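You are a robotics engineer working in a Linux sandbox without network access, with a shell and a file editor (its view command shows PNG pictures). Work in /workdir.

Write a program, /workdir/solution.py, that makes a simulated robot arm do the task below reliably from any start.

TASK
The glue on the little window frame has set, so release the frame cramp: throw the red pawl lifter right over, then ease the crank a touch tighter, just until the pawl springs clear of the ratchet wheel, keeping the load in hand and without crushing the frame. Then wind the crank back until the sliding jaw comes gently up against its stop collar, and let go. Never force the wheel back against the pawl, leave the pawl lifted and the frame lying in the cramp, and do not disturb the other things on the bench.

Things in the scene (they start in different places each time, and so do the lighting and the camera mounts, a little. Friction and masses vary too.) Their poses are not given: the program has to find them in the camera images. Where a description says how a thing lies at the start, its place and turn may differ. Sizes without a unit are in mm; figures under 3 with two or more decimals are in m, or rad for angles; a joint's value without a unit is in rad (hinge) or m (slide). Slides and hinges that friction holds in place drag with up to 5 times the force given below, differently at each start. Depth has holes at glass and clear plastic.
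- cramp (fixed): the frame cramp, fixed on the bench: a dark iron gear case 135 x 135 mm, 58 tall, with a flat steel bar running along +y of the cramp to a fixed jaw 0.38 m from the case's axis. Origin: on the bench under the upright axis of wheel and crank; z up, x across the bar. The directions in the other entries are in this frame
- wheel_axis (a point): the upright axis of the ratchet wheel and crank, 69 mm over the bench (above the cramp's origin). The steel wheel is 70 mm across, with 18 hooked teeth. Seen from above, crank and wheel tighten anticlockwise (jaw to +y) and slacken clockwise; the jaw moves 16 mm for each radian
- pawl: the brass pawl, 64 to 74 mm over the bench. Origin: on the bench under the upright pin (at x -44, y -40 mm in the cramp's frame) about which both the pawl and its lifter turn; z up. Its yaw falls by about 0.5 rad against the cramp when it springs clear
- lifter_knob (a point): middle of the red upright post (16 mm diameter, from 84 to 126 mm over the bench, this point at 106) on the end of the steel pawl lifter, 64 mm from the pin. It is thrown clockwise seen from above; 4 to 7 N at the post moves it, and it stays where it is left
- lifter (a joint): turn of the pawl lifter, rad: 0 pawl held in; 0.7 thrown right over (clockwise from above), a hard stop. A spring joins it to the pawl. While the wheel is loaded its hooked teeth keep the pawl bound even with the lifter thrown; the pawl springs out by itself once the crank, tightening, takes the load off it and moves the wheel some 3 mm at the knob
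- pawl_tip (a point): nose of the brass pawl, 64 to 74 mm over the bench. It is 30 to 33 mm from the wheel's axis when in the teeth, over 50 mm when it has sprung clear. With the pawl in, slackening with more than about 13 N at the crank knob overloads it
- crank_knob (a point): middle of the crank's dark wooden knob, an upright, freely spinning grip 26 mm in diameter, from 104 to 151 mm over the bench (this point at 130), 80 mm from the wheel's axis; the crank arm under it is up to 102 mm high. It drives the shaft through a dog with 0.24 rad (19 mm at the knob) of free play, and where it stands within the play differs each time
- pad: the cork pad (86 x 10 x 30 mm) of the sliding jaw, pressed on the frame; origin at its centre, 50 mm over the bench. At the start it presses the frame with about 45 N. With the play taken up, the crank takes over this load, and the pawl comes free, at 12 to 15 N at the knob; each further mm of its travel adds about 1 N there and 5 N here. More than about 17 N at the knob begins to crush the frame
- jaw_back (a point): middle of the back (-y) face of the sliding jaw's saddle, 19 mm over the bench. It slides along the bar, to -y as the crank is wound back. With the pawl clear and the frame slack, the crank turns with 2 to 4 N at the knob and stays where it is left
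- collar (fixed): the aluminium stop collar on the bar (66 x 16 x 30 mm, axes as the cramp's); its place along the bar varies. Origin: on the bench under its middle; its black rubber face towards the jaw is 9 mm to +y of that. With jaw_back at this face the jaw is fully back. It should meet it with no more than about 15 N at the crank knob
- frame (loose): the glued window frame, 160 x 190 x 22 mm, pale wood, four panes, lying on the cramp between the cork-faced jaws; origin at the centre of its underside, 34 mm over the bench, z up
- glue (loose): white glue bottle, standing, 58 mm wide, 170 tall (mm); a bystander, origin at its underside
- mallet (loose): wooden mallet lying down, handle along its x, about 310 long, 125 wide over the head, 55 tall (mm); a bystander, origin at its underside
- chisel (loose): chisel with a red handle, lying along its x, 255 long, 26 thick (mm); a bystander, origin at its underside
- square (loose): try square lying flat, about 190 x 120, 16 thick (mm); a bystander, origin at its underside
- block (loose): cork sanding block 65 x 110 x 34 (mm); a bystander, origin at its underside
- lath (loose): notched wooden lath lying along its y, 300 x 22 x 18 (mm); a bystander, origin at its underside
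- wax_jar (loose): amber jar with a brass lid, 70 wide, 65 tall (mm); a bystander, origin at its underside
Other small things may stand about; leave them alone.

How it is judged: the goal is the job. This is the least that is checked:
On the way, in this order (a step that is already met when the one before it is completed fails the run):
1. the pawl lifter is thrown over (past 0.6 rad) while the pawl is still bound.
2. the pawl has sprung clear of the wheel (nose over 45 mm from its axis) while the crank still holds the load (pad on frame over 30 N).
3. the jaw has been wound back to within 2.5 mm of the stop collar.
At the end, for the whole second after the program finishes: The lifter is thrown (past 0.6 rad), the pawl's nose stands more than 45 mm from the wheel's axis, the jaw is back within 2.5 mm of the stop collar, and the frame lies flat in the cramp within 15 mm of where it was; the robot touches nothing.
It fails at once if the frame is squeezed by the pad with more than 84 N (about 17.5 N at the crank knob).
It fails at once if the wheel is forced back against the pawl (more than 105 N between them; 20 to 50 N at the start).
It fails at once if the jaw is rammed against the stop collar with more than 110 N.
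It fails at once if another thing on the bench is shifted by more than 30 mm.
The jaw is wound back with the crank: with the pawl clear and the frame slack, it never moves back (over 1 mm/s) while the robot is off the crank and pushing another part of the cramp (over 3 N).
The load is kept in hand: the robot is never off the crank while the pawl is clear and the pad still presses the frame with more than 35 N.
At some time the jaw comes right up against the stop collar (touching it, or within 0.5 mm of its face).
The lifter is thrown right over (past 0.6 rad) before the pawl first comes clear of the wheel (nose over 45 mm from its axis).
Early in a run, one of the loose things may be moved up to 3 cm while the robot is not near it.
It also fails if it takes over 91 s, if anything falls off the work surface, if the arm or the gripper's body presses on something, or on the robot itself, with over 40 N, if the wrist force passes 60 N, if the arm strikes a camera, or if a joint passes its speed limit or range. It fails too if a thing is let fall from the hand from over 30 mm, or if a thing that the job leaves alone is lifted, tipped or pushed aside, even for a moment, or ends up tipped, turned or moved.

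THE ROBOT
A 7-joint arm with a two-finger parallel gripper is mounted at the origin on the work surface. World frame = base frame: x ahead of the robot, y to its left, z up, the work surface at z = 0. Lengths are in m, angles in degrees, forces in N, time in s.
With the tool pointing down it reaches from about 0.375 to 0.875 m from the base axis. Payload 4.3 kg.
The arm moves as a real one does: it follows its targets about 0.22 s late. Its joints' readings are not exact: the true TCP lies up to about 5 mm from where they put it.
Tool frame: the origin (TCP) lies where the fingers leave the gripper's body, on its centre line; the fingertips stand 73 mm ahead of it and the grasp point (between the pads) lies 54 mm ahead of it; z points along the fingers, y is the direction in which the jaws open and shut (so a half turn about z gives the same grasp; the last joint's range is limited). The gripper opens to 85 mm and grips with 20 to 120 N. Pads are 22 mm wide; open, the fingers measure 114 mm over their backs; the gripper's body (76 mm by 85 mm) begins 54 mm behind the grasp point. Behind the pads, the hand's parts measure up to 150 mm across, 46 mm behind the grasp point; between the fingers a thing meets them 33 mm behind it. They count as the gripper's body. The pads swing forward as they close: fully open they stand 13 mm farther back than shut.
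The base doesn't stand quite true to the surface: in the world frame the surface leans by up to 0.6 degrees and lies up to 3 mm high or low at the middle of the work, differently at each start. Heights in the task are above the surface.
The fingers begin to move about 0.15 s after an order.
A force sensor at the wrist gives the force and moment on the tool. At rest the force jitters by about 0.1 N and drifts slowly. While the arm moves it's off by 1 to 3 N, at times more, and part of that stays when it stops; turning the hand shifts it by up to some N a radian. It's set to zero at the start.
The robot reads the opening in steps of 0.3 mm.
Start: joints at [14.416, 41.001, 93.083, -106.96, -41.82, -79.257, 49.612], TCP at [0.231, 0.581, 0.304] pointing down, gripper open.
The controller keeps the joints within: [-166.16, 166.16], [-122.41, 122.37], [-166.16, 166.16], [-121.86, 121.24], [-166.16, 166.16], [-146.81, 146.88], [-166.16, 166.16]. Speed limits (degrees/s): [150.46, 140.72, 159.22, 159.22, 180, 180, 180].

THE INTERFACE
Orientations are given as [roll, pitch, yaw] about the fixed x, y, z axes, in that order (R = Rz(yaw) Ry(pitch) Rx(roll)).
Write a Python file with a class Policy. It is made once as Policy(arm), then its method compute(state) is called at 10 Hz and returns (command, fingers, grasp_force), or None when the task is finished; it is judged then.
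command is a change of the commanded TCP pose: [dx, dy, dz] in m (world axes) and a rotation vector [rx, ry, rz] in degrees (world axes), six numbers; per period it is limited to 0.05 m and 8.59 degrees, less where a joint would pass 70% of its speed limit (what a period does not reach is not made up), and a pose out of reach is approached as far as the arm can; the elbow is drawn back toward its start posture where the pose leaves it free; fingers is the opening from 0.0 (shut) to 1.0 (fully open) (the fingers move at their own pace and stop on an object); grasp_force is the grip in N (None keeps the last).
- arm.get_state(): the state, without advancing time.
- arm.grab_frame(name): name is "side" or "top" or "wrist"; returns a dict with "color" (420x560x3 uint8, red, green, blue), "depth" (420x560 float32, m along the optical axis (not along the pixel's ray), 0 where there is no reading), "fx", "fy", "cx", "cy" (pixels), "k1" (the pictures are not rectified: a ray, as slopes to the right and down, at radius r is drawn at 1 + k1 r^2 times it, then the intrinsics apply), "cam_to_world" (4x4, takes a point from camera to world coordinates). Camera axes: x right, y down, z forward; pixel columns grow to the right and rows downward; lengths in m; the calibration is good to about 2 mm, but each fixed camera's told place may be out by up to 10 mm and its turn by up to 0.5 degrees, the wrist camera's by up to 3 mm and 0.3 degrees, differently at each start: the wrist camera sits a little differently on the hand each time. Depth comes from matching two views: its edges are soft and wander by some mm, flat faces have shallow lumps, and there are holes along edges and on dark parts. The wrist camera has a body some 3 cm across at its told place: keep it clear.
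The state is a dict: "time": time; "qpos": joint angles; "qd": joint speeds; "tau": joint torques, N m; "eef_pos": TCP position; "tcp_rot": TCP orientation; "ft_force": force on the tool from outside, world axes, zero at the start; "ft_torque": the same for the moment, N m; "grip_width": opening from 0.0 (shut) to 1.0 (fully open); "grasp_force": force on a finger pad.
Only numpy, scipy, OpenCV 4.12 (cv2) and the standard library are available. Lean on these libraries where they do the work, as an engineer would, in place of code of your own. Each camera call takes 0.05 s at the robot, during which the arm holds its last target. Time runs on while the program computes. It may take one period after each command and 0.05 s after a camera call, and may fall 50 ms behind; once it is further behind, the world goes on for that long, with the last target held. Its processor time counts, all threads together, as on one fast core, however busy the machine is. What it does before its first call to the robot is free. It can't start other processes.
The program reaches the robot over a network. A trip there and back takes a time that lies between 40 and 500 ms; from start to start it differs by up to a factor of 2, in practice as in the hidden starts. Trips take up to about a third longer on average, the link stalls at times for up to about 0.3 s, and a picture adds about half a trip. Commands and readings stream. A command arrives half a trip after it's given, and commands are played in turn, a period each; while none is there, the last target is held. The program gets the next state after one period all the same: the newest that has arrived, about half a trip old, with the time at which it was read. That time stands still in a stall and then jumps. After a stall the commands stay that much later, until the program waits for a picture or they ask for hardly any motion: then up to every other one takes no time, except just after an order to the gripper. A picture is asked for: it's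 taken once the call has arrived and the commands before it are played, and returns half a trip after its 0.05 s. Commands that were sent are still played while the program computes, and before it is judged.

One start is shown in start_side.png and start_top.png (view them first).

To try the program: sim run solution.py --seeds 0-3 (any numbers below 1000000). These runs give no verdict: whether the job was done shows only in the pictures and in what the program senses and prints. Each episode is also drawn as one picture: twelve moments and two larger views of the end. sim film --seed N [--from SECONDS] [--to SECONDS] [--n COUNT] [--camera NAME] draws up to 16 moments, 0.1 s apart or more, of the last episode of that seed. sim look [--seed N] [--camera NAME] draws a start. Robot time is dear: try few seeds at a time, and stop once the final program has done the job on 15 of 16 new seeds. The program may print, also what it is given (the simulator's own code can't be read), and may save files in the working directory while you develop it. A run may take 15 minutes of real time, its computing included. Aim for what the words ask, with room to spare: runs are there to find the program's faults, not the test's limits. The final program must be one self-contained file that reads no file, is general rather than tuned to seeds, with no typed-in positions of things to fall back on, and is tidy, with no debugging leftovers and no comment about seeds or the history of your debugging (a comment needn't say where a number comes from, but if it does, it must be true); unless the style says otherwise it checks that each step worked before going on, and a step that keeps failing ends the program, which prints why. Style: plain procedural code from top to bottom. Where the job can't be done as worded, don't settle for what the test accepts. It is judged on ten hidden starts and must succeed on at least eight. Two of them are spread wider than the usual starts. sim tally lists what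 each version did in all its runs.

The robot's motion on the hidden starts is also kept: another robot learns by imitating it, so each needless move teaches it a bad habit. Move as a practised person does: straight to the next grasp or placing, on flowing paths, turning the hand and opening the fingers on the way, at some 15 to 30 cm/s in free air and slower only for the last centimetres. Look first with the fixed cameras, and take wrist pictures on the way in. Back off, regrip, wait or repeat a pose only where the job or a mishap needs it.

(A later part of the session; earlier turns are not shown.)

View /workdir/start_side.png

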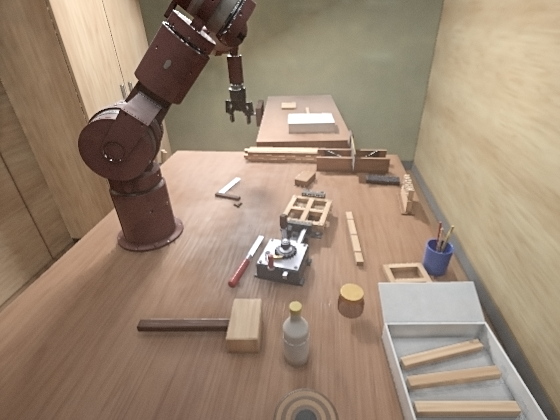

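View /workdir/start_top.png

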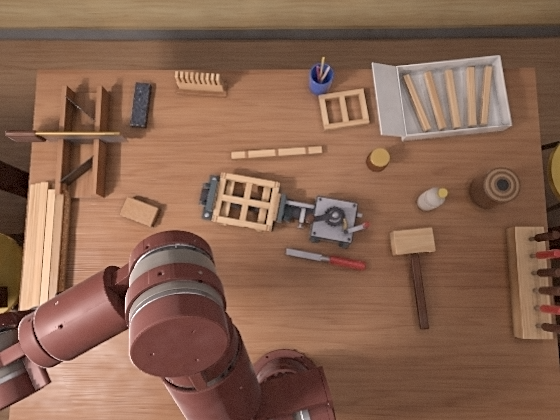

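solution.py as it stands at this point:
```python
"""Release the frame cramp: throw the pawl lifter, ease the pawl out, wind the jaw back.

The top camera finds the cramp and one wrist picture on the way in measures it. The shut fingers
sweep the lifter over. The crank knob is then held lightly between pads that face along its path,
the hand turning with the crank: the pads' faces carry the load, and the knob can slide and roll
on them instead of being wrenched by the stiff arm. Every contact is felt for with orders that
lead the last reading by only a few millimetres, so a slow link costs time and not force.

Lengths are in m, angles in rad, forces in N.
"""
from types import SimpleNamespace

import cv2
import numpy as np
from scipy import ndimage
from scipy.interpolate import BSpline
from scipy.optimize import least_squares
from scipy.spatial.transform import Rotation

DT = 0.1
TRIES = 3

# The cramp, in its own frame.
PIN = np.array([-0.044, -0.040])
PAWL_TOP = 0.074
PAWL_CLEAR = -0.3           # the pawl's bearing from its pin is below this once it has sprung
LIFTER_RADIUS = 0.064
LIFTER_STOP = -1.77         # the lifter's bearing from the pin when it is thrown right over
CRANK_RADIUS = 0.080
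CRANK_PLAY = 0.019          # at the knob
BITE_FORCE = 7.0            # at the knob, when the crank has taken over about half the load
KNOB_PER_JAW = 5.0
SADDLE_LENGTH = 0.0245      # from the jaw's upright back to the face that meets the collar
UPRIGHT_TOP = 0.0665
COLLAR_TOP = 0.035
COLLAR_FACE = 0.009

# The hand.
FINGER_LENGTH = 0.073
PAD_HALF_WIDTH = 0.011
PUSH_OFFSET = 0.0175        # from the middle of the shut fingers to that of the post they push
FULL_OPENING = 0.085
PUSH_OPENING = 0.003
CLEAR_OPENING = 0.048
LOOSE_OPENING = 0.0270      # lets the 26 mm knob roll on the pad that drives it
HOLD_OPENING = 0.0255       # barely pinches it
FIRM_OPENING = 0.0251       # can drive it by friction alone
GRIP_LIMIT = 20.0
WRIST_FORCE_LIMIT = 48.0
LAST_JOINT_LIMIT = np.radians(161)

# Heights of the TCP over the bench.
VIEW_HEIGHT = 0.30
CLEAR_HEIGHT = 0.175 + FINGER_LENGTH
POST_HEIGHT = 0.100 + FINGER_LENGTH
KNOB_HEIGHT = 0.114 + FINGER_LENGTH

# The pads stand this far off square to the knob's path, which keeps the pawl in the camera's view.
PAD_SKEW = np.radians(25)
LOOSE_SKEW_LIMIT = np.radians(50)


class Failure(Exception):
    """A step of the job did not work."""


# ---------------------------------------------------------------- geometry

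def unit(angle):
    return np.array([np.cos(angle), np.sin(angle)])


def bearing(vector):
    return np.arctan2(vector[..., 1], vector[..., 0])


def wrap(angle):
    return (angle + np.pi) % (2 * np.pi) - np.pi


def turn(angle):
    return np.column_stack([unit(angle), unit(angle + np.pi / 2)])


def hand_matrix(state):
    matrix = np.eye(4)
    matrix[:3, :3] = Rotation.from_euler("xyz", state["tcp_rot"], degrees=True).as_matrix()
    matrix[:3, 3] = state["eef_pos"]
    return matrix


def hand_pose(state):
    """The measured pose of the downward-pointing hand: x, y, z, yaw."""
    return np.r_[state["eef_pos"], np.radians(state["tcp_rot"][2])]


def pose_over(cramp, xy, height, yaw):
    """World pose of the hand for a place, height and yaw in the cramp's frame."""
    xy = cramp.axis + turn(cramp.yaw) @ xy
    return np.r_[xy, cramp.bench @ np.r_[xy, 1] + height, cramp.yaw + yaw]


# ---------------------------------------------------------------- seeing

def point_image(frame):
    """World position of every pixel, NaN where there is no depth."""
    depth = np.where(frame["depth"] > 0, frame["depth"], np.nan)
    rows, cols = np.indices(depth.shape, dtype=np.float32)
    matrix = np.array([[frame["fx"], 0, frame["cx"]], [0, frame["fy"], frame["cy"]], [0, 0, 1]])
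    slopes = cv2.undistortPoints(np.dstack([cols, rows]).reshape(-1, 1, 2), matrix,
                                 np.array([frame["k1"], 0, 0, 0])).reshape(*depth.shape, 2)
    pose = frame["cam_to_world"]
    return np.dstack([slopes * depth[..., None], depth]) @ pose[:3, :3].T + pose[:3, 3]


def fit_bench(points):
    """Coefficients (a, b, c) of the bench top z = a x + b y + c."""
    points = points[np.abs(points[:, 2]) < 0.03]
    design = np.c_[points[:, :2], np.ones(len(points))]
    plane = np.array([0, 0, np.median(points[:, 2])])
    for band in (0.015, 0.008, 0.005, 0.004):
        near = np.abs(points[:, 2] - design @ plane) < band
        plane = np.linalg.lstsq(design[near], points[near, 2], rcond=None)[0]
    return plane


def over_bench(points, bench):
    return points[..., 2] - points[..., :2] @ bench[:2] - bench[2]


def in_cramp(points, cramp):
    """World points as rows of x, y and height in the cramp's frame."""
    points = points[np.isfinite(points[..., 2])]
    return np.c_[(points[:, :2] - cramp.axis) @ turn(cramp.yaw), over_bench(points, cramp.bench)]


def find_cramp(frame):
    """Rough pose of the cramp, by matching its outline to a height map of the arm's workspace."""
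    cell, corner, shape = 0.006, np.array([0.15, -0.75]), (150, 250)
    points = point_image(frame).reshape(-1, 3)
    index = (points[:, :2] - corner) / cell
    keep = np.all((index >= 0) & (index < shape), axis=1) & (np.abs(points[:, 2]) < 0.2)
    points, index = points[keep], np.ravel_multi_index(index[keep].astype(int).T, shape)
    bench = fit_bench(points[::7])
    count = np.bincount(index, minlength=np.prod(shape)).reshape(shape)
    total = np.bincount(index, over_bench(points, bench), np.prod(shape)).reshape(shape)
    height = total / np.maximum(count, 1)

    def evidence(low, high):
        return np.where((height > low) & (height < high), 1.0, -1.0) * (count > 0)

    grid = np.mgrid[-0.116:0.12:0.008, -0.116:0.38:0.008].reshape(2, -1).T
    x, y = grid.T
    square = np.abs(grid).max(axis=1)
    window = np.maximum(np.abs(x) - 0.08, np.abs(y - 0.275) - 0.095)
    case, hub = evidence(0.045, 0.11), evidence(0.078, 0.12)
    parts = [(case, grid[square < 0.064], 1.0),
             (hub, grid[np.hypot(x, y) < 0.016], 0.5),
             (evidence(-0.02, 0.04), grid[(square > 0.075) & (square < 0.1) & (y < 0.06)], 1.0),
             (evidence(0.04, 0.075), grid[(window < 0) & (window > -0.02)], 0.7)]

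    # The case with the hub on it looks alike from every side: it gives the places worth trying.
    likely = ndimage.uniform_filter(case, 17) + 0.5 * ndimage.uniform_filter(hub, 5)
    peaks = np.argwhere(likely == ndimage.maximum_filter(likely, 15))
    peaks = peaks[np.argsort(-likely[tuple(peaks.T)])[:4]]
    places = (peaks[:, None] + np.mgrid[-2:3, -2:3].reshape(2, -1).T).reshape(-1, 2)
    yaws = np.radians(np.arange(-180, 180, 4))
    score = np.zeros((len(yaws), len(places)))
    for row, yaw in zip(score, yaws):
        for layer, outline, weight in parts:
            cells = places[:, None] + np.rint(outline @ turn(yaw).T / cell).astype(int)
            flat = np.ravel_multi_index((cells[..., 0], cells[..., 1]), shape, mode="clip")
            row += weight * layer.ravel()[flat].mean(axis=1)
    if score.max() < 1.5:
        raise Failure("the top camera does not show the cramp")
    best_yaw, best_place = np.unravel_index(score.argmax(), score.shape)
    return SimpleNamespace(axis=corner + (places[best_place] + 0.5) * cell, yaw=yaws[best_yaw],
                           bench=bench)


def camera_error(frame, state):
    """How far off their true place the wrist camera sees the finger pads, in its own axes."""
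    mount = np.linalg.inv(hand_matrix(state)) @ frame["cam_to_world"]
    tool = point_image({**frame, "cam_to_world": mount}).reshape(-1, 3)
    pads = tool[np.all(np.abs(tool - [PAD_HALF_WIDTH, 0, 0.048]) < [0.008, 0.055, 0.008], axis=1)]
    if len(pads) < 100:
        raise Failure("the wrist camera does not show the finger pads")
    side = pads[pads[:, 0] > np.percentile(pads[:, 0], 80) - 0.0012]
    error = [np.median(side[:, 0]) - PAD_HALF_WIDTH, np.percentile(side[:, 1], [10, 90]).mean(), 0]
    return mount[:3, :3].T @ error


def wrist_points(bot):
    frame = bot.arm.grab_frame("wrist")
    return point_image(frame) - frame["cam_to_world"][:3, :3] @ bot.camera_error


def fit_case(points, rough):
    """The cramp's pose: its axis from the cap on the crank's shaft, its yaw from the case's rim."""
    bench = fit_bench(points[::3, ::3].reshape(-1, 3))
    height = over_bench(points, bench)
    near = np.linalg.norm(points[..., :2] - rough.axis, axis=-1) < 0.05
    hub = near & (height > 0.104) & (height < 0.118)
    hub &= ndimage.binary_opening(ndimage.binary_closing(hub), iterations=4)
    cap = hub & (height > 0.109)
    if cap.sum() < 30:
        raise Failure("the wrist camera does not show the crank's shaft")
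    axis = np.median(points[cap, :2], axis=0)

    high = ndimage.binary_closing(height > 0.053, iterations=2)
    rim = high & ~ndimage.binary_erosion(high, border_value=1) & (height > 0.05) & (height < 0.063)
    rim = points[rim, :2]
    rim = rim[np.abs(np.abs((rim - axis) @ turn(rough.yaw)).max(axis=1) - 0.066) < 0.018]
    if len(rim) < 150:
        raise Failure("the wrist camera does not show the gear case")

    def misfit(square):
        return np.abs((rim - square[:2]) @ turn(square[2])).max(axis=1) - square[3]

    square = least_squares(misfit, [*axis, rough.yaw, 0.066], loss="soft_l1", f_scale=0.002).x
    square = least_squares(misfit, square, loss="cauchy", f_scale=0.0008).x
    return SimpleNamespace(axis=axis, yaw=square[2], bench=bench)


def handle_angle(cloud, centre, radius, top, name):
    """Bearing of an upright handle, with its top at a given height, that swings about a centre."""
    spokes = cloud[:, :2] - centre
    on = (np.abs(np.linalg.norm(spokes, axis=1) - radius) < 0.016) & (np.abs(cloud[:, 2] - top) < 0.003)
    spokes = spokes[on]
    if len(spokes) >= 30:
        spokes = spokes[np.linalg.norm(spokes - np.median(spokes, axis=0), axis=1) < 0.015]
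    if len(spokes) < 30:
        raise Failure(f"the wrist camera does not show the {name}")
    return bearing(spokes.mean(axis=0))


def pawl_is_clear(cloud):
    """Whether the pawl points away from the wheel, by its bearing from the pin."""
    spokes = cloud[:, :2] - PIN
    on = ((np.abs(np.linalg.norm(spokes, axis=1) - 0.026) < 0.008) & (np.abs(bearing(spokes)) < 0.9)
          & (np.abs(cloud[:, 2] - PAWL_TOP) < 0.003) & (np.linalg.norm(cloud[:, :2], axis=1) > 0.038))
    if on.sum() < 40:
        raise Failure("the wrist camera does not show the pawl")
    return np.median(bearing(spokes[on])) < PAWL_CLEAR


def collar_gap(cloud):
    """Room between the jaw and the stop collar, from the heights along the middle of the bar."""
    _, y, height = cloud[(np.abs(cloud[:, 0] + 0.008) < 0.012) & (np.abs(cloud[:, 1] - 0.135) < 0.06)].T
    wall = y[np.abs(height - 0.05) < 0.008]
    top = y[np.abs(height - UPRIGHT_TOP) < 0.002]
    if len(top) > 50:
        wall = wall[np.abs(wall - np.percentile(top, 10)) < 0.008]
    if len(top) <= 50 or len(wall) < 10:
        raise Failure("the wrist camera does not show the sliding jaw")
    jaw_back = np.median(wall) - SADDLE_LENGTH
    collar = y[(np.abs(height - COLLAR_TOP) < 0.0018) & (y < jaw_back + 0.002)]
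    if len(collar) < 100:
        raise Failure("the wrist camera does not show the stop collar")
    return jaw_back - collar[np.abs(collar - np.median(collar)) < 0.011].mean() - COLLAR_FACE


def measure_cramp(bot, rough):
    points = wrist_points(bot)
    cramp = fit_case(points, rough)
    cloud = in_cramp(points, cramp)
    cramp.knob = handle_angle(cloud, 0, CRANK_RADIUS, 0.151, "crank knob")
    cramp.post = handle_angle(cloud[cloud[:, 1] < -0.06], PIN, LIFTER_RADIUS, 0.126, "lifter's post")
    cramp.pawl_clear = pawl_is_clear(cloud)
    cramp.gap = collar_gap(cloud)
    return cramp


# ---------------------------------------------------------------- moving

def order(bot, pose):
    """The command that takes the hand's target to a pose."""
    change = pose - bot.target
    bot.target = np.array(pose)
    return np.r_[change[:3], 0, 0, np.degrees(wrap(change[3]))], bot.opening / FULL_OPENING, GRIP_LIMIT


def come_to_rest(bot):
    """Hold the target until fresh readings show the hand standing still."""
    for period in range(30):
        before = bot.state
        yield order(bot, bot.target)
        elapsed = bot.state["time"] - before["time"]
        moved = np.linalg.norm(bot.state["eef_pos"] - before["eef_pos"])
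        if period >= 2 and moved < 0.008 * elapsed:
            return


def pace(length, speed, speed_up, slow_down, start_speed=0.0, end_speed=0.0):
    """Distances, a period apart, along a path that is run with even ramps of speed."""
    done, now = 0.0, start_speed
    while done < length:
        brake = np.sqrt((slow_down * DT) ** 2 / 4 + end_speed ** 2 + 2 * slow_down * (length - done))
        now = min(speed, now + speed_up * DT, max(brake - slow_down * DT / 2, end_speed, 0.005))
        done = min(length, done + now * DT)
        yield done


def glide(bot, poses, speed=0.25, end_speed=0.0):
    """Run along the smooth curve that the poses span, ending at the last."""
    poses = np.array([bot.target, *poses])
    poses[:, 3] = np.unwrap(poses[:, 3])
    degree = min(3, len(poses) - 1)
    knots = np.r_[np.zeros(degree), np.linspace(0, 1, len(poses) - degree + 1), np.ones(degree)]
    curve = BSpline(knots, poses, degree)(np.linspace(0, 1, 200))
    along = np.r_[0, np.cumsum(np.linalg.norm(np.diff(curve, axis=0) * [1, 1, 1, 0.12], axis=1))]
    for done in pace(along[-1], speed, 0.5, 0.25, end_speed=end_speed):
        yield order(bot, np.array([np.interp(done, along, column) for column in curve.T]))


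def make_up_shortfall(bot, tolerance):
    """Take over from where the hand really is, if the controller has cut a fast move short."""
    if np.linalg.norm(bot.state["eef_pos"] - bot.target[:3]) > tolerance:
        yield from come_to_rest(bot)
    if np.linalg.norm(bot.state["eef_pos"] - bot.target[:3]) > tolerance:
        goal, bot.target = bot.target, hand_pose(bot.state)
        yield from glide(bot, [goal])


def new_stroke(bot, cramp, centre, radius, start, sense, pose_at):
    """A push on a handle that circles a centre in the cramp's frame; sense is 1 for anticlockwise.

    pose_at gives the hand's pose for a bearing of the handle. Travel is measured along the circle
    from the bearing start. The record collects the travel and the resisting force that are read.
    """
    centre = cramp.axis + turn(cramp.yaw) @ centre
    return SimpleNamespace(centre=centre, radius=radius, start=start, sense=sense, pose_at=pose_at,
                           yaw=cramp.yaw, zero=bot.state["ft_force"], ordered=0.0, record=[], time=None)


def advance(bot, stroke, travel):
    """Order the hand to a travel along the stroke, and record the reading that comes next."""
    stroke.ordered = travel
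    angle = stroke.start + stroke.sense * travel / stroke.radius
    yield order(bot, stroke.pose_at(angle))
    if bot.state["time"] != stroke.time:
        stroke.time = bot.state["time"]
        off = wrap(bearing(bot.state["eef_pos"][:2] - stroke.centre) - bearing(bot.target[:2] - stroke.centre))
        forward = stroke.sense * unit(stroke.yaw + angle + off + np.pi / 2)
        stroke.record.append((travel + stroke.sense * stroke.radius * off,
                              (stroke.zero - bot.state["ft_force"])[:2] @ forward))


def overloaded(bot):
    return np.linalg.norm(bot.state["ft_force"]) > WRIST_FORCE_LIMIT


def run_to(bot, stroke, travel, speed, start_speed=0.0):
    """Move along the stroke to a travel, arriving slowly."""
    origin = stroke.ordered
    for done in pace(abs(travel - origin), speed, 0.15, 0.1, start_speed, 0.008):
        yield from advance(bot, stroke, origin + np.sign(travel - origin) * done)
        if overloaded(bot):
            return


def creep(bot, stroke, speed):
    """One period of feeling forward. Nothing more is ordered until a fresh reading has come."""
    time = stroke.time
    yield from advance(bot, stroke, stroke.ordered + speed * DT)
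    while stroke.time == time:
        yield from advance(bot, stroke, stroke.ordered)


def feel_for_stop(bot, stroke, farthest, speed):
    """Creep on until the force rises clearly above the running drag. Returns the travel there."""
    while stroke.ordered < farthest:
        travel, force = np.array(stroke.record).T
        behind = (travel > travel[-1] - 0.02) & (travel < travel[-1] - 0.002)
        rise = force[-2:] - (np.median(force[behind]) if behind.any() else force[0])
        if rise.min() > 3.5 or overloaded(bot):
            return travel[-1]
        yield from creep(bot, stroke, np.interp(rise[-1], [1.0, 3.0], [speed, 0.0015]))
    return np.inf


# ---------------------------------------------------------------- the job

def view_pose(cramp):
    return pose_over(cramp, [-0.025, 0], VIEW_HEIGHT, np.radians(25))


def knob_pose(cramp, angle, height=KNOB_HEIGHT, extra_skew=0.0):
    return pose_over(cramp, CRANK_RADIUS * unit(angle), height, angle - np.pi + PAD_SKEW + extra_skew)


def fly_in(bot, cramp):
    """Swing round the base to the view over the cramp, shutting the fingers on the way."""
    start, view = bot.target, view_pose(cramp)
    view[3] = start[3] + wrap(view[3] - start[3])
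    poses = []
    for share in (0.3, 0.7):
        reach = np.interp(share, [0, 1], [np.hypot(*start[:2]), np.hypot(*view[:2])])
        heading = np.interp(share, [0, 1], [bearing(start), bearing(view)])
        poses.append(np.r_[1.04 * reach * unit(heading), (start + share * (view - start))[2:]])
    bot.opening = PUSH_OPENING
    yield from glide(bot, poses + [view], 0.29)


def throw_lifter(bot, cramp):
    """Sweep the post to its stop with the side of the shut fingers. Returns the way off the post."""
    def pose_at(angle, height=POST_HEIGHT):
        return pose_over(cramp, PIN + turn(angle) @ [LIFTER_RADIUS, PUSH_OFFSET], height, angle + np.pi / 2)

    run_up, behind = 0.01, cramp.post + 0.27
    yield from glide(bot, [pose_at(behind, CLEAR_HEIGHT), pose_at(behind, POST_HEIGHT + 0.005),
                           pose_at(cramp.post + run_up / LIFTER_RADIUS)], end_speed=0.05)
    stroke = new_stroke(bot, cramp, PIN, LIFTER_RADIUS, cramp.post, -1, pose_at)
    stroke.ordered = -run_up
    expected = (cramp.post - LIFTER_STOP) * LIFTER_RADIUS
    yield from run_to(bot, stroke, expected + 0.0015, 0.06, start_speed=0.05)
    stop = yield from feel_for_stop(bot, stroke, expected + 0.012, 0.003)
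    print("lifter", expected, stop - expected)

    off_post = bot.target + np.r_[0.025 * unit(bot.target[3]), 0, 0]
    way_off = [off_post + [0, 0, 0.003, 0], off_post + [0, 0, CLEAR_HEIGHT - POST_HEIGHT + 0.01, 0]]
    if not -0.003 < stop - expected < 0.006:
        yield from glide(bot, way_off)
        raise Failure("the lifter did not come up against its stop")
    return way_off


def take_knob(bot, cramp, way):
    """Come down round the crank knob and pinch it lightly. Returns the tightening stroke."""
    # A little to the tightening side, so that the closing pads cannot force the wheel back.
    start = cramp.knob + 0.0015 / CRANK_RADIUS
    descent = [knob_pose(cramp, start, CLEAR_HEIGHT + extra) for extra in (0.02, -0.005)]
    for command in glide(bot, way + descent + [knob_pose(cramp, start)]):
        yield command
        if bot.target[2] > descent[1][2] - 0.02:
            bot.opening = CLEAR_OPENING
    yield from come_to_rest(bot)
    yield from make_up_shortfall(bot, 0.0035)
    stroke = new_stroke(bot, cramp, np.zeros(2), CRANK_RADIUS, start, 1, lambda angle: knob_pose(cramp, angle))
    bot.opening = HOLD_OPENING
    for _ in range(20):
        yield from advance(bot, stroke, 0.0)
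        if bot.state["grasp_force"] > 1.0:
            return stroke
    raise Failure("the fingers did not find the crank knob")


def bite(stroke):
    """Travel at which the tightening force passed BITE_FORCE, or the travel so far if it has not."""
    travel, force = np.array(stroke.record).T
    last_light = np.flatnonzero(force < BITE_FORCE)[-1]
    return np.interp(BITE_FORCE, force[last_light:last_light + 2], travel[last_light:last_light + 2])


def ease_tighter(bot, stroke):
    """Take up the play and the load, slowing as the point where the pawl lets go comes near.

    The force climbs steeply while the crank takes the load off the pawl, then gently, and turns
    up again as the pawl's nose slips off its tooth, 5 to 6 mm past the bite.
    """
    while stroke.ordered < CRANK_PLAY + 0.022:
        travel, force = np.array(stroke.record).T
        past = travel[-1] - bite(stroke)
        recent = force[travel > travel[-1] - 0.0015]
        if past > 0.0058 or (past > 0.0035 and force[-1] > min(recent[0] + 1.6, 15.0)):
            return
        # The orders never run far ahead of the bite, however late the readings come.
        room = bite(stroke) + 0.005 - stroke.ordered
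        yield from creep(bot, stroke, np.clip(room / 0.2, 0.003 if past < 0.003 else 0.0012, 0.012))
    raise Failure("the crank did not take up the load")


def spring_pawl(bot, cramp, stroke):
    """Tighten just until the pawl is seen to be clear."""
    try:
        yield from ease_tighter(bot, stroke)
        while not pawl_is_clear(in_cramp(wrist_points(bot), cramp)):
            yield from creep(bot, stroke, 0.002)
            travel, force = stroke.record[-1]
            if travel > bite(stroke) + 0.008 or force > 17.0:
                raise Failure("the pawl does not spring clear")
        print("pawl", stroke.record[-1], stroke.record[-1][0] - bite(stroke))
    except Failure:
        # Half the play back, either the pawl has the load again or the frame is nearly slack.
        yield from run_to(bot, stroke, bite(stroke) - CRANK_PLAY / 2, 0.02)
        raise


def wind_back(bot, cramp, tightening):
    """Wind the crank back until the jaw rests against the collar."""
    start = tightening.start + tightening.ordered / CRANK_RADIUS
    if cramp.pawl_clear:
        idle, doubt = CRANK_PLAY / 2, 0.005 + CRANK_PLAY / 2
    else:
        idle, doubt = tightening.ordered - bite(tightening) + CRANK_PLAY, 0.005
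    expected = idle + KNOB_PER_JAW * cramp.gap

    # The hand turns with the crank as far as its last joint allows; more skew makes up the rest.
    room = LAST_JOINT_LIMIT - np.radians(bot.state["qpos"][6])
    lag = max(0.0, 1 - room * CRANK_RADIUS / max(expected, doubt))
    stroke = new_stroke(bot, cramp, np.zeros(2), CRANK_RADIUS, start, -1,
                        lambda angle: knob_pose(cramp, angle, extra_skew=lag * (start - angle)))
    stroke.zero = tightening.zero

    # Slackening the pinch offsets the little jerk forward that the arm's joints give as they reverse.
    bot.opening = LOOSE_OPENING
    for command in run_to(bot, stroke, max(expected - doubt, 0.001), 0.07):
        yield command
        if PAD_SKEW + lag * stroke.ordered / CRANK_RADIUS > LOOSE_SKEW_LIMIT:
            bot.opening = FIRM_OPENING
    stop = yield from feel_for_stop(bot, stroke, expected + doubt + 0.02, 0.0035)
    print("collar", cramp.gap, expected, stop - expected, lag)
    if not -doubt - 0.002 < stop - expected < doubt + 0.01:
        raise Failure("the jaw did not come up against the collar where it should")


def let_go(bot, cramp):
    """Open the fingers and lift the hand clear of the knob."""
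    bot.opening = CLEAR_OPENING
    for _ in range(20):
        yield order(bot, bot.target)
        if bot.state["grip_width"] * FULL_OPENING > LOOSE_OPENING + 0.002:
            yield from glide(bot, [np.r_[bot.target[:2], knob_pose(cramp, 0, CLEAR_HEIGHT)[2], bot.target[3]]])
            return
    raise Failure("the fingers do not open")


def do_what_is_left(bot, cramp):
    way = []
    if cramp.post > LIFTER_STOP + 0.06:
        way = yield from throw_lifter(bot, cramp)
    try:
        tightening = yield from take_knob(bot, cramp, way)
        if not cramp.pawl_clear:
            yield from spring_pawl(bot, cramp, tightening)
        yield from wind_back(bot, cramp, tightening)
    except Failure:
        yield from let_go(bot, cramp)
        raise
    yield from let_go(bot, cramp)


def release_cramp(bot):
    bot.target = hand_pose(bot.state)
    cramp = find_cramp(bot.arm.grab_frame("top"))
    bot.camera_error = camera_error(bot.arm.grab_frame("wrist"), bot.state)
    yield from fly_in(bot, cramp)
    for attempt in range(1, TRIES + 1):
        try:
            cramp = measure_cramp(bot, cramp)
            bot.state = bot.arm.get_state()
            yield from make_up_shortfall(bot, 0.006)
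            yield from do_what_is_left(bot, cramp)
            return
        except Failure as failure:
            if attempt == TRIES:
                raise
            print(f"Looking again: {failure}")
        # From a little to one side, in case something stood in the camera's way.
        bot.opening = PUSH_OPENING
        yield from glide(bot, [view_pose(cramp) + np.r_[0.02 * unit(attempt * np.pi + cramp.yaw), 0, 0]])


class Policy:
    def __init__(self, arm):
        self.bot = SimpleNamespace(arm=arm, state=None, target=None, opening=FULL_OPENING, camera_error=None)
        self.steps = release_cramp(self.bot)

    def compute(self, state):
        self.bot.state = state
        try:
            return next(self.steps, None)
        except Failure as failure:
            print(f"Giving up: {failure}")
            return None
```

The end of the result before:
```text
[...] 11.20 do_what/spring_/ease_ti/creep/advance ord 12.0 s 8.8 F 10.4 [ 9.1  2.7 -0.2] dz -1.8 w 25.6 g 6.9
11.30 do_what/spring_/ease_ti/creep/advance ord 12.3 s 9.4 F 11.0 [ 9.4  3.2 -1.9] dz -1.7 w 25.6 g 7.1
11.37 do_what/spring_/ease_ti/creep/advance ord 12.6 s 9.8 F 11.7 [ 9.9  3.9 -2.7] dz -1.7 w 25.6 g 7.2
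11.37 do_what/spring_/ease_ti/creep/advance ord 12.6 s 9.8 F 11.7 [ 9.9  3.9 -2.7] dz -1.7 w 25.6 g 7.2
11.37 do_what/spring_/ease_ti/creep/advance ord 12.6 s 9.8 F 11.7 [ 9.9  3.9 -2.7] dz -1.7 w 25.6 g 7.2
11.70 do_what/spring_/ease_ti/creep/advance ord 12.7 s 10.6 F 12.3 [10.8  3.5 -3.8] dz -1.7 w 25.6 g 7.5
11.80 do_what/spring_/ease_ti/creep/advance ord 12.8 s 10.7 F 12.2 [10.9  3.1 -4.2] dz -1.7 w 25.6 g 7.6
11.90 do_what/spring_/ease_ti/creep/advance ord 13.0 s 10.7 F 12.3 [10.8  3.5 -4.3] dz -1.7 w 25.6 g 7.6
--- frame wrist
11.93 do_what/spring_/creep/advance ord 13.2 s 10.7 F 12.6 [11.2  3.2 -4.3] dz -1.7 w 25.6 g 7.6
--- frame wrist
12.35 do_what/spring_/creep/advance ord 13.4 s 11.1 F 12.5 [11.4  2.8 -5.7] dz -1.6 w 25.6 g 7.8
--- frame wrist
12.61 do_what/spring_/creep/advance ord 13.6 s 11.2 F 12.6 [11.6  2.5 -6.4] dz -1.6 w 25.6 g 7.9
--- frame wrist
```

```bash
cd /workdir; python3 - <<'E'
import re
s=open('solution.py').read()
a=s.index("def feel_for_stop("); b=s.index("# ---------------------------------------------------------------- the job")
s=s[:a]+'''def feel_for_stop(bot, stroke, expected, overrun, slowest, fastest):
    """Creep on until the force rises clearly above the running drag.

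    Returns how far past the expected travel that is, or infinity if nothing is met within overrun.
    """
    while stroke.ordered < expected + overrun:
        travel, force = np.array(stroke.record).T
        behind = (travel > travel[-1] - 0.02) & (travel < travel[-1] - 0.002)
        rise = force[-2:] - (np.median(force[behind]) if behind.any() else force[0])
        if rise.min() > 3.5 or overloaded(bot):
            return travel[-1] - expected
        speed = np.clip((expected - travel[-1]) / 1.2, slowest, fastest)
        yield from creep(bot, stroke, np.interp(rise[-1], [1.0, 3.0], [speed, 0.0012]))
    return np.inf


'''+s[b:]
s=s.replace('''    stop = yield from feel_for_stop(bot, stroke, expected + 0.012, 0.003)
    print("lifter", expected, stop - expected)
''','''    surplus = yield from feel_for_stop(bot, stroke, expected, 0.012, 0.0012, 0.003)
''').replace("if not -0.003 < stop - expected < 0.006:","if not -0.003 < surplus < 0.006:")
s=s.replace("expected + 0.0015, 0.06,","expected + 0.001, 0.06,")
s=s.replace('''    stop = yield from feel_for_stop(bot, stroke, expected + doubt + 0.02, 0.0035)
    print("collar", cramp.gap, expected, stop - expected, lag)
''','''    surplus = yield from feel_for_stop(bot, stroke, expected, doubt + 0.015, 0.0035, 0.0035)
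''').replace("-doubt - 0.002 < stop - expected < doubt + 0.01","-doubt - 0.002 < surplus < doubt + 0.015")
s=s.replace('''        print("pawl", stroke.record[-1], stroke.record[-1][0] - bite(stroke))\n''','')
s=s.replace('''        recent = force[travel > travel[-1] - 0.0015]
        if past > 0.0058 or (past > 0.0035 and force[-1] > min(recent[0] + 1.6, 15.0)):
''','''        upturn = force[-1] - force[travel > travel[-1] - 0.001][0] > 1.3
        if past > 0.0058 or (past > 0.0043 and upturn) or (past > 0.003 and force[-1] > 15.0):
''')
s=s.replace("FIRM_OPENING = 0.0251","FIRM_OPENING = 0.0252")
a=s.index('The top camera finds'); b=s.index('Lengths are in m')
s=s[:a]+'''The top camera finds the cramp, and one wrist picture on the way in measures it. The shut fingers
sweep the lifter over. The crank knob is then held lightly between pads that face along its path,
the hand turning with the crank: the pads' faces carry the load, and the knob can slide and roll
on them instead of being wrenched by the stiff arm. The pawl's release is felt and then confirmed
in a wrist picture. Both stops are felt for at a creep, because orders and readings come late.

'''+s[b:]
open('solution.py','w').write(s)
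E
awk 'length>110' solution.py; python3 -m pyflakes solution.py 2>/dev/null; cat solution.py
```

```text
        off = wrap(bearing(bot.state["eef_pos"][:2] - stroke.centre) - bearing(bot.target[:2] - stroke.centre))
    stroke = new_stroke(bot, cramp, np.zeros(2), CRANK_RADIUS, start, 1, lambda angle: knob_pose(cramp, angle))
            yield from glide(bot, [np.r_[bot.target[:2], knob_pose(cramp, 0, CLEAR_HEIGHT)[2], bot.target[3]]])
"""Release the frame cramp: throw the pawl lifter, ease the pawl out, wind the jaw back.

The top camera finds the cramp, and one wrist picture on the way in measures it. The shut fingers
sweep the lifter over. The crank knob is then held lightly between pads that face along its path,
the hand turning with the crank: the pads' faces carry the load, and the knob can slide and roll
on them instead of being wrenched by the stiff arm. The pawl's release is felt and then confirmed
in a wrist picture. Both stops are felt for at a creep, because orders and readings come late.

Lengths are in m, angles in rad, forces in N.
"""
from types import SimpleNamespace

import cv2
import numpy as np
from scipy import ndimage
from scipy.interpolate import BSpline
from scipy.optimize import least_squares
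from scipy.spatial.transform import Rotation

DT = 0.1
TRIES = 3

# The cramp, in its own frame.
PIN = np.array([-0.044, -0.040])
PAWL_TOP = 0.074
PAWL_CLEAR = -0.3           # the pawl's bearing from its pin is below this once it has sprung
LIFTER_RADIUS = 0.064
LIFTER_STOP = -1.77         # the lifter's bearing from the pin when it is thrown right over
CRANK_RADIUS = 0.080
CRANK_PLAY = 0.019          # at the knob
BITE_FORCE = 7.0            # at the knob, when the crank has taken over about half the load
KNOB_PER_JAW = 5.0
SADDLE_LENGTH = 0.0245      # from the jaw's upright back to the face that meets the collar
UPRIGHT_TOP = 0.0665
COLLAR_TOP = 0.035
COLLAR_FACE = 0.009

# The hand.
FINGER_LENGTH = 0.073
PAD_HALF_WIDTH = 0.011
PUSH_OFFSET = 0.0175        # from the middle of the shut fingers to that of the post they push
FULL_OPENING = 0.085
PUSH_OPENING = 0.003
CLEAR_OPENING = 0.048
LOOSE_OPENING = 0.0270      # lets the 26 mm knob roll on the pad that drives it
HOLD_OPENING = 0.0255       # barely pinches it
FIRM_OPENING = 0.0252       # can drive it by friction alone
GRIP_LIMIT = 20.0
WRIST_FORCE_LIMIT = 48.0
LAST_JOINT_LIMIT = np.radians(161)

# Heights of the TCP over the bench.
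VIEW_HEIGHT = 0.30
CLEAR_HEIGHT = 0.175 + FINGER_LENGTH
POST_HEIGHT = 0.100 + FINGER_LENGTH
KNOB_HEIGHT = 0.114 + FINGER_LENGTH

# The pads stand this far off square to the knob's path, which keeps the pawl in the camera's view.
PAD_SKEW = np.radians(25)
LOOSE_SKEW_LIMIT = np.radians(50)


class Failure(Exception):
    """A step of the job did not work."""


# ---------------------------------------------------------------- geometry

def unit(angle):
    return np.array([np.cos(angle), np.sin(angle)])


def bearing(vector):
    return np.arctan2(vector[..., 1], vector[..., 0])


def wrap(angle):
    return (angle + np.pi) % (2 * np.pi) - np.pi


def turn(angle):
    return np.column_stack([unit(angle), unit(angle + np.pi / 2)])


def hand_matrix(state):
    matrix = np.eye(4)
    matrix[:3, :3] = Rotation.from_euler("xyz", state["tcp_rot"], degrees=True).as_matrix()
    matrix[:3, 3] = state["eef_pos"]
    return matrix


def hand_pose(state):
    """The measured pose of the downward-pointing hand: x, y, z, yaw."""
    return np.r_[state["eef_pos"], np.radians(state["tcp_rot"][2])]


def pose_over(cramp, xy, height, yaw):
    """World pose of the hand for a place, height and yaw in the cramp's frame."""
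    xy = cramp.axis + turn(cramp.yaw) @ xy
    return np.r_[xy, cramp.bench @ np.r_[xy, 1] + height, cramp.yaw + yaw]


# ---------------------------------------------------------------- seeing

def point_image(frame):
    """World position of every pixel, NaN where there is no depth."""
    depth = np.where(frame["depth"] > 0, frame["depth"], np.nan)
    rows, cols = np.indices(depth.shape, dtype=np.float32)
    matrix = np.array([[frame["fx"], 0, frame["cx"]], [0, frame["fy"], frame["cy"]], [0, 0, 1]])
    slopes = cv2.undistortPoints(np.dstack([cols, rows]).reshape(-1, 1, 2), matrix,
                                 np.array([frame["k1"], 0, 0, 0])).reshape(*depth.shape, 2)
    pose = frame["cam_to_world"]
    return np.dstack([slopes * depth[..., None], depth]) @ pose[:3, :3].T + pose[:3, 3]


def fit_bench(points):
    """Coefficients (a, b, c) of the bench top z = a x + b y + c."""
    points = points[np.abs(points[:, 2]) < 0.03]
    design = np.c_[points[:, :2], np.ones(len(points))]
    plane = np.array([0, 0, np.median(points[:, 2])])
    for band in (0.015, 0.008, 0.005, 0.004):
        near = np.abs(points[:, 2] - design @ plane) < band
        plane = np.linalg.lstsq(design[near], points[near, 2], rcond=None)[0]
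    return plane


def over_bench(points, bench):
    return points[..., 2] - points[..., :2] @ bench[:2] - bench[2]


def in_cramp(points, cramp):
    """World points as rows of x, y and height in the cramp's frame."""
    points = points[np.isfinite(points[..., 2])]
    return np.c_[(points[:, :2] - cramp.axis) @ turn(cramp.yaw), over_bench(points, cramp.bench)]


def find_cramp(frame):
    """Rough pose of the cramp, by matching its outline to a height map of the arm's workspace."""
    cell, corner, shape = 0.006, np.array([0.15, -0.75]), (150, 250)
    points = point_image(frame).reshape(-1, 3)
    index = (points[:, :2] - corner) / cell
    keep = np.all((index >= 0) & (index < shape), axis=1) & (np.abs(points[:, 2]) < 0.2)
    points, index = points[keep], np.ravel_multi_index(index[keep].astype(int).T, shape)
    bench = fit_bench(points[::7])
    count = np.bincount(index, minlength=np.prod(shape)).reshape(shape)
    total = np.bincount(index, over_bench(points, bench), np.prod(shape)).reshape(shape)
    height = total / np.maximum(count, 1)

    def evidence(low, high):
        return np.where((height > low) & (height < high), 1.0, -1.0) * (count > 0)

    grid = np.mgrid[-0.116:0.12:0.008, -0.116:0.38:0.008].reshape(2, -1).T
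    x, y = grid.T
    square = np.abs(grid).max(axis=1)
    window = np.maximum(np.abs(x) - 0.08, np.abs(y - 0.275) - 0.095)
    case, hub = evidence(0.045, 0.11), evidence(0.078, 0.12)
    parts = [(case, grid[square < 0.064], 1.0),
             (hub, grid[np.hypot(x, y) < 0.016], 0.5),
             (evidence(-0.02, 0.04), grid[(square > 0.075) & (square < 0.1) & (y < 0.06)], 1.0),
             (evidence(0.04, 0.075), grid[(window < 0) & (window > -0.02)], 0.7)]

    # The case with the hub on it looks alike from every side: it gives the places worth trying.
    likely = ndimage.uniform_filter(case, 17) + 0.5 * ndimage.uniform_filter(hub, 5)
    peaks = np.argwhere(likely == ndimage.maximum_filter(likely, 15))
    peaks = peaks[np.argsort(-likely[tuple(peaks.T)])[:4]]
    places = (peaks[:, None] + np.mgrid[-2:3, -2:3].reshape(2, -1).T).reshape(-1, 2)
    yaws = np.radians(np.arange(-180, 180, 4))
    score = np.zeros((len(yaws), len(places)))
    for row, yaw in zip(score, yaws):
        for layer, outline, weight in parts:
            cells = places[:, None] + np.rint(outline @ turn(yaw).T / cell).astype(int)
            flat = np.ravel_multi_index((cells[..., 0], cells[..., 1]), shape, mode="clip")
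            row += weight * layer.ravel()[flat].mean(axis=1)
    if score.max() < 1.5:
        raise Failure("the top camera does not show the cramp")
    best_yaw, best_place = np.unravel_index(score.argmax(), score.shape)
    return SimpleNamespace(axis=corner + (places[best_place] + 0.5) * cell, yaw=yaws[best_yaw],
                           bench=bench)


def camera_error(frame, state):
    """How far off their true place the wrist camera sees the finger pads, in its own axes."""
    mount = np.linalg.inv(hand_matrix(state)) @ frame["cam_to_world"]
    tool = point_image({**frame, "cam_to_world": mount}).reshape(-1, 3)
    pads = tool[np.all(np.abs(tool - [PAD_HALF_WIDTH, 0, 0.048]) < [0.008, 0.055, 0.008], axis=1)]
    if len(pads) < 100:
        raise Failure("the wrist camera does not show the finger pads")
    side = pads[pads[:, 0] > np.percentile(pads[:, 0], 80) - 0.0012]
    error = [np.median(side[:, 0]) - PAD_HALF_WIDTH, np.percentile(side[:, 1], [10, 90]).mean(), 0]
    return mount[:3, :3].T @ error


def wrist_points(bot):
    frame = bot.arm.grab_frame("wrist")
    return point_image(frame) - frame["cam_to_world"][:3, :3] @ bot.camera_error


def fit_case(points, rough):
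    """The cramp's pose: its axis from the cap on the crank's shaft, its yaw from the case's rim."""
    bench = fit_bench(points[::3, ::3].reshape(-1, 3))
    height = over_bench(points, bench)
    near = np.linalg.norm(points[..., :2] - rough.axis, axis=-1) < 0.05
    hub = near & (height > 0.104) & (height < 0.118)
    hub &= ndimage.binary_opening(ndimage.binary_closing(hub), iterations=4)
    cap = hub & (height > 0.109)
    if cap.sum() < 30:
        raise Failure("the wrist camera does not show the crank's shaft")
    axis = np.median(points[cap, :2], axis=0)

    high = ndimage.binary_closing(height > 0.053, iterations=2)
    rim = high & ~ndimage.binary_erosion(high, border_value=1) & (height > 0.05) & (height < 0.063)
    rim = points[rim, :2]
    rim = rim[np.abs(np.abs((rim - axis) @ turn(rough.yaw)).max(axis=1) - 0.066) < 0.018]
    if len(rim) < 150:
        raise Failure("the wrist camera does not show the gear case")

    def misfit(square):
        return np.abs((rim - square[:2]) @ turn(square[2])).max(axis=1) - square[3]

    square = least_squares(misfit, [*axis, rough.yaw, 0.066], loss="soft_l1", f_scale=0.002).x
    square = least_squares(misfit, square, loss="cauchy", f_scale=0.0008).x
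    return SimpleNamespace(axis=axis, yaw=square[2], bench=bench)


def handle_angle(cloud, centre, radius, top, name):
    """Bearing of an upright handle, with its top at a given height, that swings about a centre."""
    spokes = cloud[:, :2] - centre
    on = (np.abs(np.linalg.norm(spokes, axis=1) - radius) < 0.016) & (np.abs(cloud[:, 2] - top) < 0.003)
    spokes = spokes[on]
    if len(spokes) >= 30:
        spokes = spokes[np.linalg.norm(spokes - np.median(spokes, axis=0), axis=1) < 0.015]
    if len(spokes) < 30:
        raise Failure(f"the wrist camera does not show the {name}")
    return bearing(spokes.mean(axis=0))


def pawl_is_clear(cloud):
    """Whether the pawl points away from the wheel, by its bearing from the pin."""
    spokes = cloud[:, :2] - PIN
    on = ((np.abs(np.linalg.norm(spokes, axis=1) - 0.026) < 0.008) & (np.abs(bearing(spokes)) < 0.9)
          & (np.abs(cloud[:, 2] - PAWL_TOP) < 0.003) & (np.linalg.norm(cloud[:, :2], axis=1) > 0.038))
    if on.sum() < 40:
        raise Failure("the wrist camera does not show the pawl")
    return np.median(bearing(spokes[on])) < PAWL_CLEAR


def collar_gap(cloud):
    """Room between the jaw and the stop collar, from the heights along the middle of the bar."""
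    _, y, height = cloud[(np.abs(cloud[:, 0] + 0.008) < 0.012) & (np.abs(cloud[:, 1] - 0.135) < 0.06)].T
    wall = y[np.abs(height - 0.05) < 0.008]
    top = y[np.abs(height - UPRIGHT_TOP) < 0.002]
    if len(top) > 50:
        wall = wall[np.abs(wall - np.percentile(top, 10)) < 0.008]
    if len(top) <= 50 or len(wall) < 10:
        raise Failure("the wrist camera does not show the sliding jaw")
    jaw_back = np.median(wall) - SADDLE_LENGTH
    collar = y[(np.abs(height - COLLAR_TOP) < 0.0018) & (y < jaw_back + 0.002)]
    if len(collar) < 100:
        raise Failure("the wrist camera does not show the stop collar")
    return jaw_back - collar[np.abs(collar - np.median(collar)) < 0.011].mean() - COLLAR_FACE


def measure_cramp(bot, rough):
    points = wrist_points(bot)
    cramp = fit_case(points, rough)
    cloud = in_cramp(points, cramp)
    cramp.knob = handle_angle(cloud, 0, CRANK_RADIUS, 0.151, "crank knob")
    cramp.post = handle_angle(cloud[cloud[:, 1] < -0.06], PIN, LIFTER_RADIUS, 0.126, "lifter's post")
    cramp.pawl_clear = pawl_is_clear(cloud)
    cramp.gap = collar_gap(cloud)
    return cramp


# ---------------------------------------------------------------- moving

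def order(bot, pose):
    """The command that takes the hand's target to a pose."""
    change = pose - bot.target
    bot.target = np.array(pose)
    return np.r_[change[:3], 0, 0, np.degrees(wrap(change[3]))], bot.opening / FULL_OPENING, GRIP_LIMIT


def come_to_rest(bot):
    """Hold the target until fresh readings show the hand standing still."""
    for period in range(30):
        before = bot.state
        yield order(bot, bot.target)
        elapsed = bot.state["time"] - before["time"]
        moved = np.linalg.norm(bot.state["eef_pos"] - before["eef_pos"])
        if period >= 2 and moved < 0.008 * elapsed:
            return


def pace(length, speed, speed_up, slow_down, start_speed=0.0, end_speed=0.0):
    """Distances, a period apart, along a path that is run with even ramps of speed."""
    done, now = 0.0, start_speed
    while done < length:
        brake = np.sqrt((slow_down * DT) ** 2 / 4 + end_speed ** 2 + 2 * slow_down * (length - done))
        now = min(speed, now + speed_up * DT, max(brake - slow_down * DT / 2, end_speed, 0.005))
        done = min(length, done + now * DT)
        yield done


def glide(bot, poses, speed=0.25, end_speed=0.0):
    """Run along the smooth curve that the poses span, ending at the last."""
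    poses = np.array([bot.target, *poses])
    poses[:, 3] = np.unwrap(poses[:, 3])
    degree = min(3, len(poses) - 1)
    knots = np.r_[np.zeros(degree), np.linspace(0, 1, len(poses) - degree + 1), np.ones(degree)]
    curve = BSpline(knots, poses, degree)(np.linspace(0, 1, 200))
    along = np.r_[0, np.cumsum(np.linalg.norm(np.diff(curve, axis=0) * [1, 1, 1, 0.12], axis=1))]
    for done in pace(along[-1], speed, 0.5, 0.25, end_speed=end_speed):
        yield order(bot, np.array([np.interp(done, along, column) for column in curve.T]))


def make_up_shortfall(bot, tolerance):
    """Take over from where the hand really is, if the controller has cut a fast move short."""
    if np.linalg.norm(bot.state["eef_pos"] - bot.target[:3]) > tolerance:
        yield from come_to_rest(bot)
    if np.linalg.norm(bot.state["eef_pos"] - bot.target[:3]) > tolerance:
        goal, bot.target = bot.target, hand_pose(bot.state)
        yield from glide(bot, [goal])


def new_stroke(bot, cramp, centre, radius, start, sense, pose_at):
    """A push on a handle that circles a centre in the cramp's frame; sense is 1 for anticlockwise.

    pose_at gives the hand's pose for a bearing of the handle. Travel is measured along the circle
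    from the bearing start. The record collects the travel and the resisting force that are read.
    """
    centre = cramp.axis + turn(cramp.yaw) @ centre
    return SimpleNamespace(centre=centre, radius=radius, start=start, sense=sense, pose_at=pose_at,
                           yaw=cramp.yaw, zero=bot.state["ft_force"], ordered=0.0, record=[], time=None)


def advance(bot, stroke, travel):
    """Order the hand to a travel along the stroke, and record the reading that comes next."""
    stroke.ordered = travel
    angle = stroke.start + stroke.sense * travel / stroke.radius
    yield order(bot, stroke.pose_at(angle))
    if bot.state["time"] != stroke.time:
        stroke.time = bot.state["time"]
        off = wrap(bearing(bot.state["eef_pos"][:2] - stroke.centre) - bearing(bot.target[:2] - stroke.centre))
        forward = stroke.sense * unit(stroke.yaw + angle + off + np.pi / 2)
        stroke.record.append((travel + stroke.sense * stroke.radius * off,
                              (stroke.zero - bot.state["ft_force"])[:2] @ forward))


def overloaded(bot):
    return np.linalg.norm(bot.state["ft_force"]) > WRIST_FORCE_LIMIT


def run_to(bot, stroke, travel, speed, start_speed=0.0):
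    """Move along the stroke to a travel, arriving slowly."""
    origin = stroke.ordered
    for done in pace(abs(travel - origin), speed, 0.15, 0.1, start_speed, 0.008):
        yield from advance(bot, stroke, origin + np.sign(travel - origin) * done)
        if overloaded(bot):
            return


def creep(bot, stroke, speed):
    """One period of feeling forward. Nothing more is ordered until a fresh reading has come."""
    time = stroke.time
    yield from advance(bot, stroke, stroke.ordered + speed * DT)
    while stroke.time == time:
        yield from advance(bot, stroke, stroke.ordered)


def feel_for_stop(bot, stroke, expected, overrun, slowest, fastest):
    """Creep on until the force rises clearly above the running drag.

    Returns how far past the expected travel that is, or infinity if nothing is met within overrun.
    """
    while stroke.ordered < expected + overrun:
        travel, force = np.array(stroke.record).T
        behind = (travel > travel[-1] - 0.02) & (travel < travel[-1] - 0.002)
        rise = force[-2:] - (np.median(force[behind]) if behind.any() else force[0])
        if rise.min() > 3.5 or overloaded(bot):
            return travel[-1] - expected
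        speed = np.clip((expected - travel[-1]) / 1.2, slowest, fastest)
        yield from creep(bot, stroke, np.interp(rise[-1], [1.0, 3.0], [speed, 0.0012]))
    return np.inf


# ---------------------------------------------------------------- the job

def view_pose(cramp):
    return pose_over(cramp, [-0.025, 0], VIEW_HEIGHT, np.radians(25))


def knob_pose(cramp, angle, height=KNOB_HEIGHT, extra_skew=0.0):
    return pose_over(cramp, CRANK_RADIUS * unit(angle), height, angle - np.pi + PAD_SKEW + extra_skew)


def fly_in(bot, cramp):
    """Swing round the base to the view over the cramp, shutting the fingers on the way."""
    start, view = bot.target, view_pose(cramp)
    view[3] = start[3] + wrap(view[3] - start[3])
    poses = []
    for share in (0.3, 0.7):
        reach = np.interp(share, [0, 1], [np.hypot(*start[:2]), np.hypot(*view[:2])])
        heading = np.interp(share, [0, 1], [bearing(start), bearing(view)])
        poses.append(np.r_[1.04 * reach * unit(heading), (start + share * (view - start))[2:]])
    bot.opening = PUSH_OPENING
    yield from glide(bot, poses + [view], 0.29)


def throw_lifter(bot, cramp):
    """Sweep the post to its stop with the side of the shut fingers. Returns the way off the post."""
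    def pose_at(angle, height=POST_HEIGHT):
        return pose_over(cramp, PIN + turn(angle) @ [LIFTER_RADIUS, PUSH_OFFSET], height, angle + np.pi / 2)

    run_up, behind = 0.01, cramp.post + 0.27
    yield from glide(bot, [pose_at(behind, CLEAR_HEIGHT), pose_at(behind, POST_HEIGHT + 0.005),
                           pose_at(cramp.post + run_up / LIFTER_RADIUS)], end_speed=0.05)
    stroke = new_stroke(bot, cramp, PIN, LIFTER_RADIUS, cramp.post, -1, pose_at)
    stroke.ordered = -run_up
    expected = (cramp.post - LIFTER_STOP) * LIFTER_RADIUS
    yield from run_to(bot, stroke, expected + 0.001, 0.06, start_speed=0.05)
    surplus = yield from feel_for_stop(bot, stroke, expected, 0.012, 0.0012, 0.003)

    off_post = bot.target + np.r_[0.025 * unit(bot.target[3]), 0, 0]
    way_off = [off_post + [0, 0, 0.003, 0], off_post + [0, 0, CLEAR_HEIGHT - POST_HEIGHT + 0.01, 0]]
    if not -0.003 < surplus < 0.006:
        yield from glide(bot, way_off)
        raise Failure("the lifter did not come up against its stop")
    return way_off


def take_knob(bot, cramp, way):
    """Come down round the crank knob and pinch it lightly. Returns the tightening stroke."""
    # A little to the tightening side, so that the closing pads cannot force the wheel back.
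    start = cramp.knob + 0.0015 / CRANK_RADIUS
    descent = [knob_pose(cramp, start, CLEAR_HEIGHT + extra) for extra in (0.02, -0.005)]
    for command in glide(bot, way + descent + [knob_pose(cramp, start)]):
        yield command
        if bot.target[2] > descent[1][2] - 0.02:
            bot.opening = CLEAR_OPENING
    yield from come_to_rest(bot)
    yield from make_up_shortfall(bot, 0.0035)
    stroke = new_stroke(bot, cramp, np.zeros(2), CRANK_RADIUS, start, 1, lambda angle: knob_pose(cramp, angle))
    bot.opening = HOLD_OPENING
    for _ in range(20):
        yield from advance(bot, stroke, 0.0)
        if bot.state["grasp_force"] > 1.0:
            return stroke
    raise Failure("the fingers did not find the crank knob")


def bite(stroke):
    """Travel at which the tightening force passed BITE_FORCE, or the travel so far if it has not."""
    travel, force = np.array(stroke.record).T
    last_light = np.flatnonzero(force < BITE_FORCE)[-1]
    return np.interp(BITE_FORCE, force[last_light:last_light + 2], travel[last_light:last_light + 2])


def ease_tighter(bot, stroke):
    """Take up the play and the load, slowing as the point where the pawl lets go comes near.

    The force climbs steeply while the crank takes the load off the pawl, then gently, and turns
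    up again as the pawl's nose slips off its tooth, 5 to 6 mm past the bite.
    """
    while stroke.ordered < CRANK_PLAY + 0.022:
        travel, force = np.array(stroke.record).T
        past = travel[-1] - bite(stroke)
        upturn = force[-1] - force[travel > travel[-1] - 0.001][0] > 1.3
        if past > 0.0058 or (past > 0.0043 and upturn) or (past > 0.003 and force[-1] > 15.0):
            return
        # The orders never run far ahead of the bite, however late the readings come.
        room = bite(stroke) + 0.005 - stroke.ordered
        yield from creep(bot, stroke, np.clip(room / 0.2, 0.003 if past < 0.003 else 0.0012, 0.012))
    raise Failure("the crank did not take up the load")


def spring_pawl(bot, cramp, stroke):
    """Tighten just until the pawl is seen to be clear."""
    try:
        yield from ease_tighter(bot, stroke)
        while not pawl_is_clear(in_cramp(wrist_points(bot), cramp)):
            yield from creep(bot, stroke, 0.002)
            travel, force = stroke.record[-1]
            if travel > bite(stroke) + 0.008 or force > 17.0:
                raise Failure("the pawl does not spring clear")
    except Failure:
        # Half the play back, either the pawl has the load again or the frame is nearly slack.
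        yield from run_to(bot, stroke, bite(stroke) - CRANK_PLAY / 2, 0.02)
        raise


def wind_back(bot, cramp, tightening):
    """Wind the crank back until the jaw rests against the collar."""
    start = tightening.start + tightening.ordered / CRANK_RADIUS
    if cramp.pawl_clear:
        idle, doubt = CRANK_PLAY / 2, 0.005 + CRANK_PLAY / 2
    else:
        idle, doubt = tightening.ordered - bite(tightening) + CRANK_PLAY, 0.005
    expected = idle + KNOB_PER_JAW * cramp.gap

    # The hand turns with the crank as far as its last joint allows; more skew makes up the rest.
    room = LAST_JOINT_LIMIT - np.radians(bot.state["qpos"][6])
    lag = max(0.0, 1 - room * CRANK_RADIUS / max(expected, doubt))
    stroke = new_stroke(bot, cramp, np.zeros(2), CRANK_RADIUS, start, -1,
                        lambda angle: knob_pose(cramp, angle, extra_skew=lag * (start - angle)))
    stroke.zero = tightening.zero

    # Slackening the pinch offsets the little jerk forward that the arm's joints give as they reverse.
    bot.opening = LOOSE_OPENING
    for command in run_to(bot, stroke, max(expected - doubt, 0.001), 0.07):
        yield command
        if PAD_SKEW + lag * stroke.ordered / CRANK_RADIUS > LOOSE_SKEW_LIMIT:
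            bot.opening = FIRM_OPENING
    surplus = yield from feel_for_stop(bot, stroke, expected, doubt + 0.015, 0.0035, 0.0035)
    if not -doubt - 0.002 < surplus < doubt + 0.015:
        raise Failure("the jaw did not come up against the collar where it should")


def let_go(bot, cramp):
    """Open the fingers and lift the hand clear of the knob."""
    bot.opening = CLEAR_OPENING
    for _ in range(20):
        yield order(bot, bot.target)
        if bot.state["grip_width"] * FULL_OPENING > LOOSE_OPENING + 0.002:
            yield from glide(bot, [np.r_[bot.target[:2], knob_pose(cramp, 0, CLEAR_HEIGHT)[2], bot.target[3]]])
            return
    raise Failure("the fingers do not open")


def do_what_is_left(bot, cramp):
    way = []
    if cramp.post > LIFTER_STOP + 0.06:
        way = yield from throw_lifter(bot, cramp)
    try:
        tightening = yield from take_knob(bot, cramp, way)
        if not cramp.pawl_clear:
            yield from spring_pawl(bot, cramp, tightening)
        yield from wind_back(bot, cramp, tightening)
    except Failure:
        yield from let_go(bot, cramp)
        raise
    yield from let_go(bot, cramp)


def release_cramp(bot):
    bot.target = hand_pose(bot.state)
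    cramp = find_cramp(bot.arm.grab_frame("top"))
    bot.camera_error = camera_error(bot.arm.grab_frame("wrist"), bot.state)
    yield from fly_in(bot, cramp)
    for attempt in range(1, TRIES + 1):
        try:
            cramp = measure_cramp(bot, cramp)
            bot.state = bot.arm.get_state()
            yield from make_up_shortfall(bot, 0.006)
            yield from do_what_is_left(bot, cramp)
            return
        except Failure as failure:
            if attempt == TRIES:
                raise
            print(f"Looking again: {failure}")
        # From a little to one side, in case something stood in the camera's way.
        bot.opening = PUSH_OPENING
        yield from glide(bot, [view_pose(cramp) + np.r_[0.02 * unit(attempt * np.pi + cramp.yaw), 0, 0]])


class Policy:
    def __init__(self, arm):
        self.bot = SimpleNamespace(arm=arm, state=None, target=None, opening=FULL_OPENING, camera_error=None)
        self.steps = release_cramp(self.bot)

    def compute(self, state):
        self.bot.state = state
        try:
            return next(self.steps, None)
        except Failure as failure:
            print(f"Giving up: {failure}")
            return None
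```

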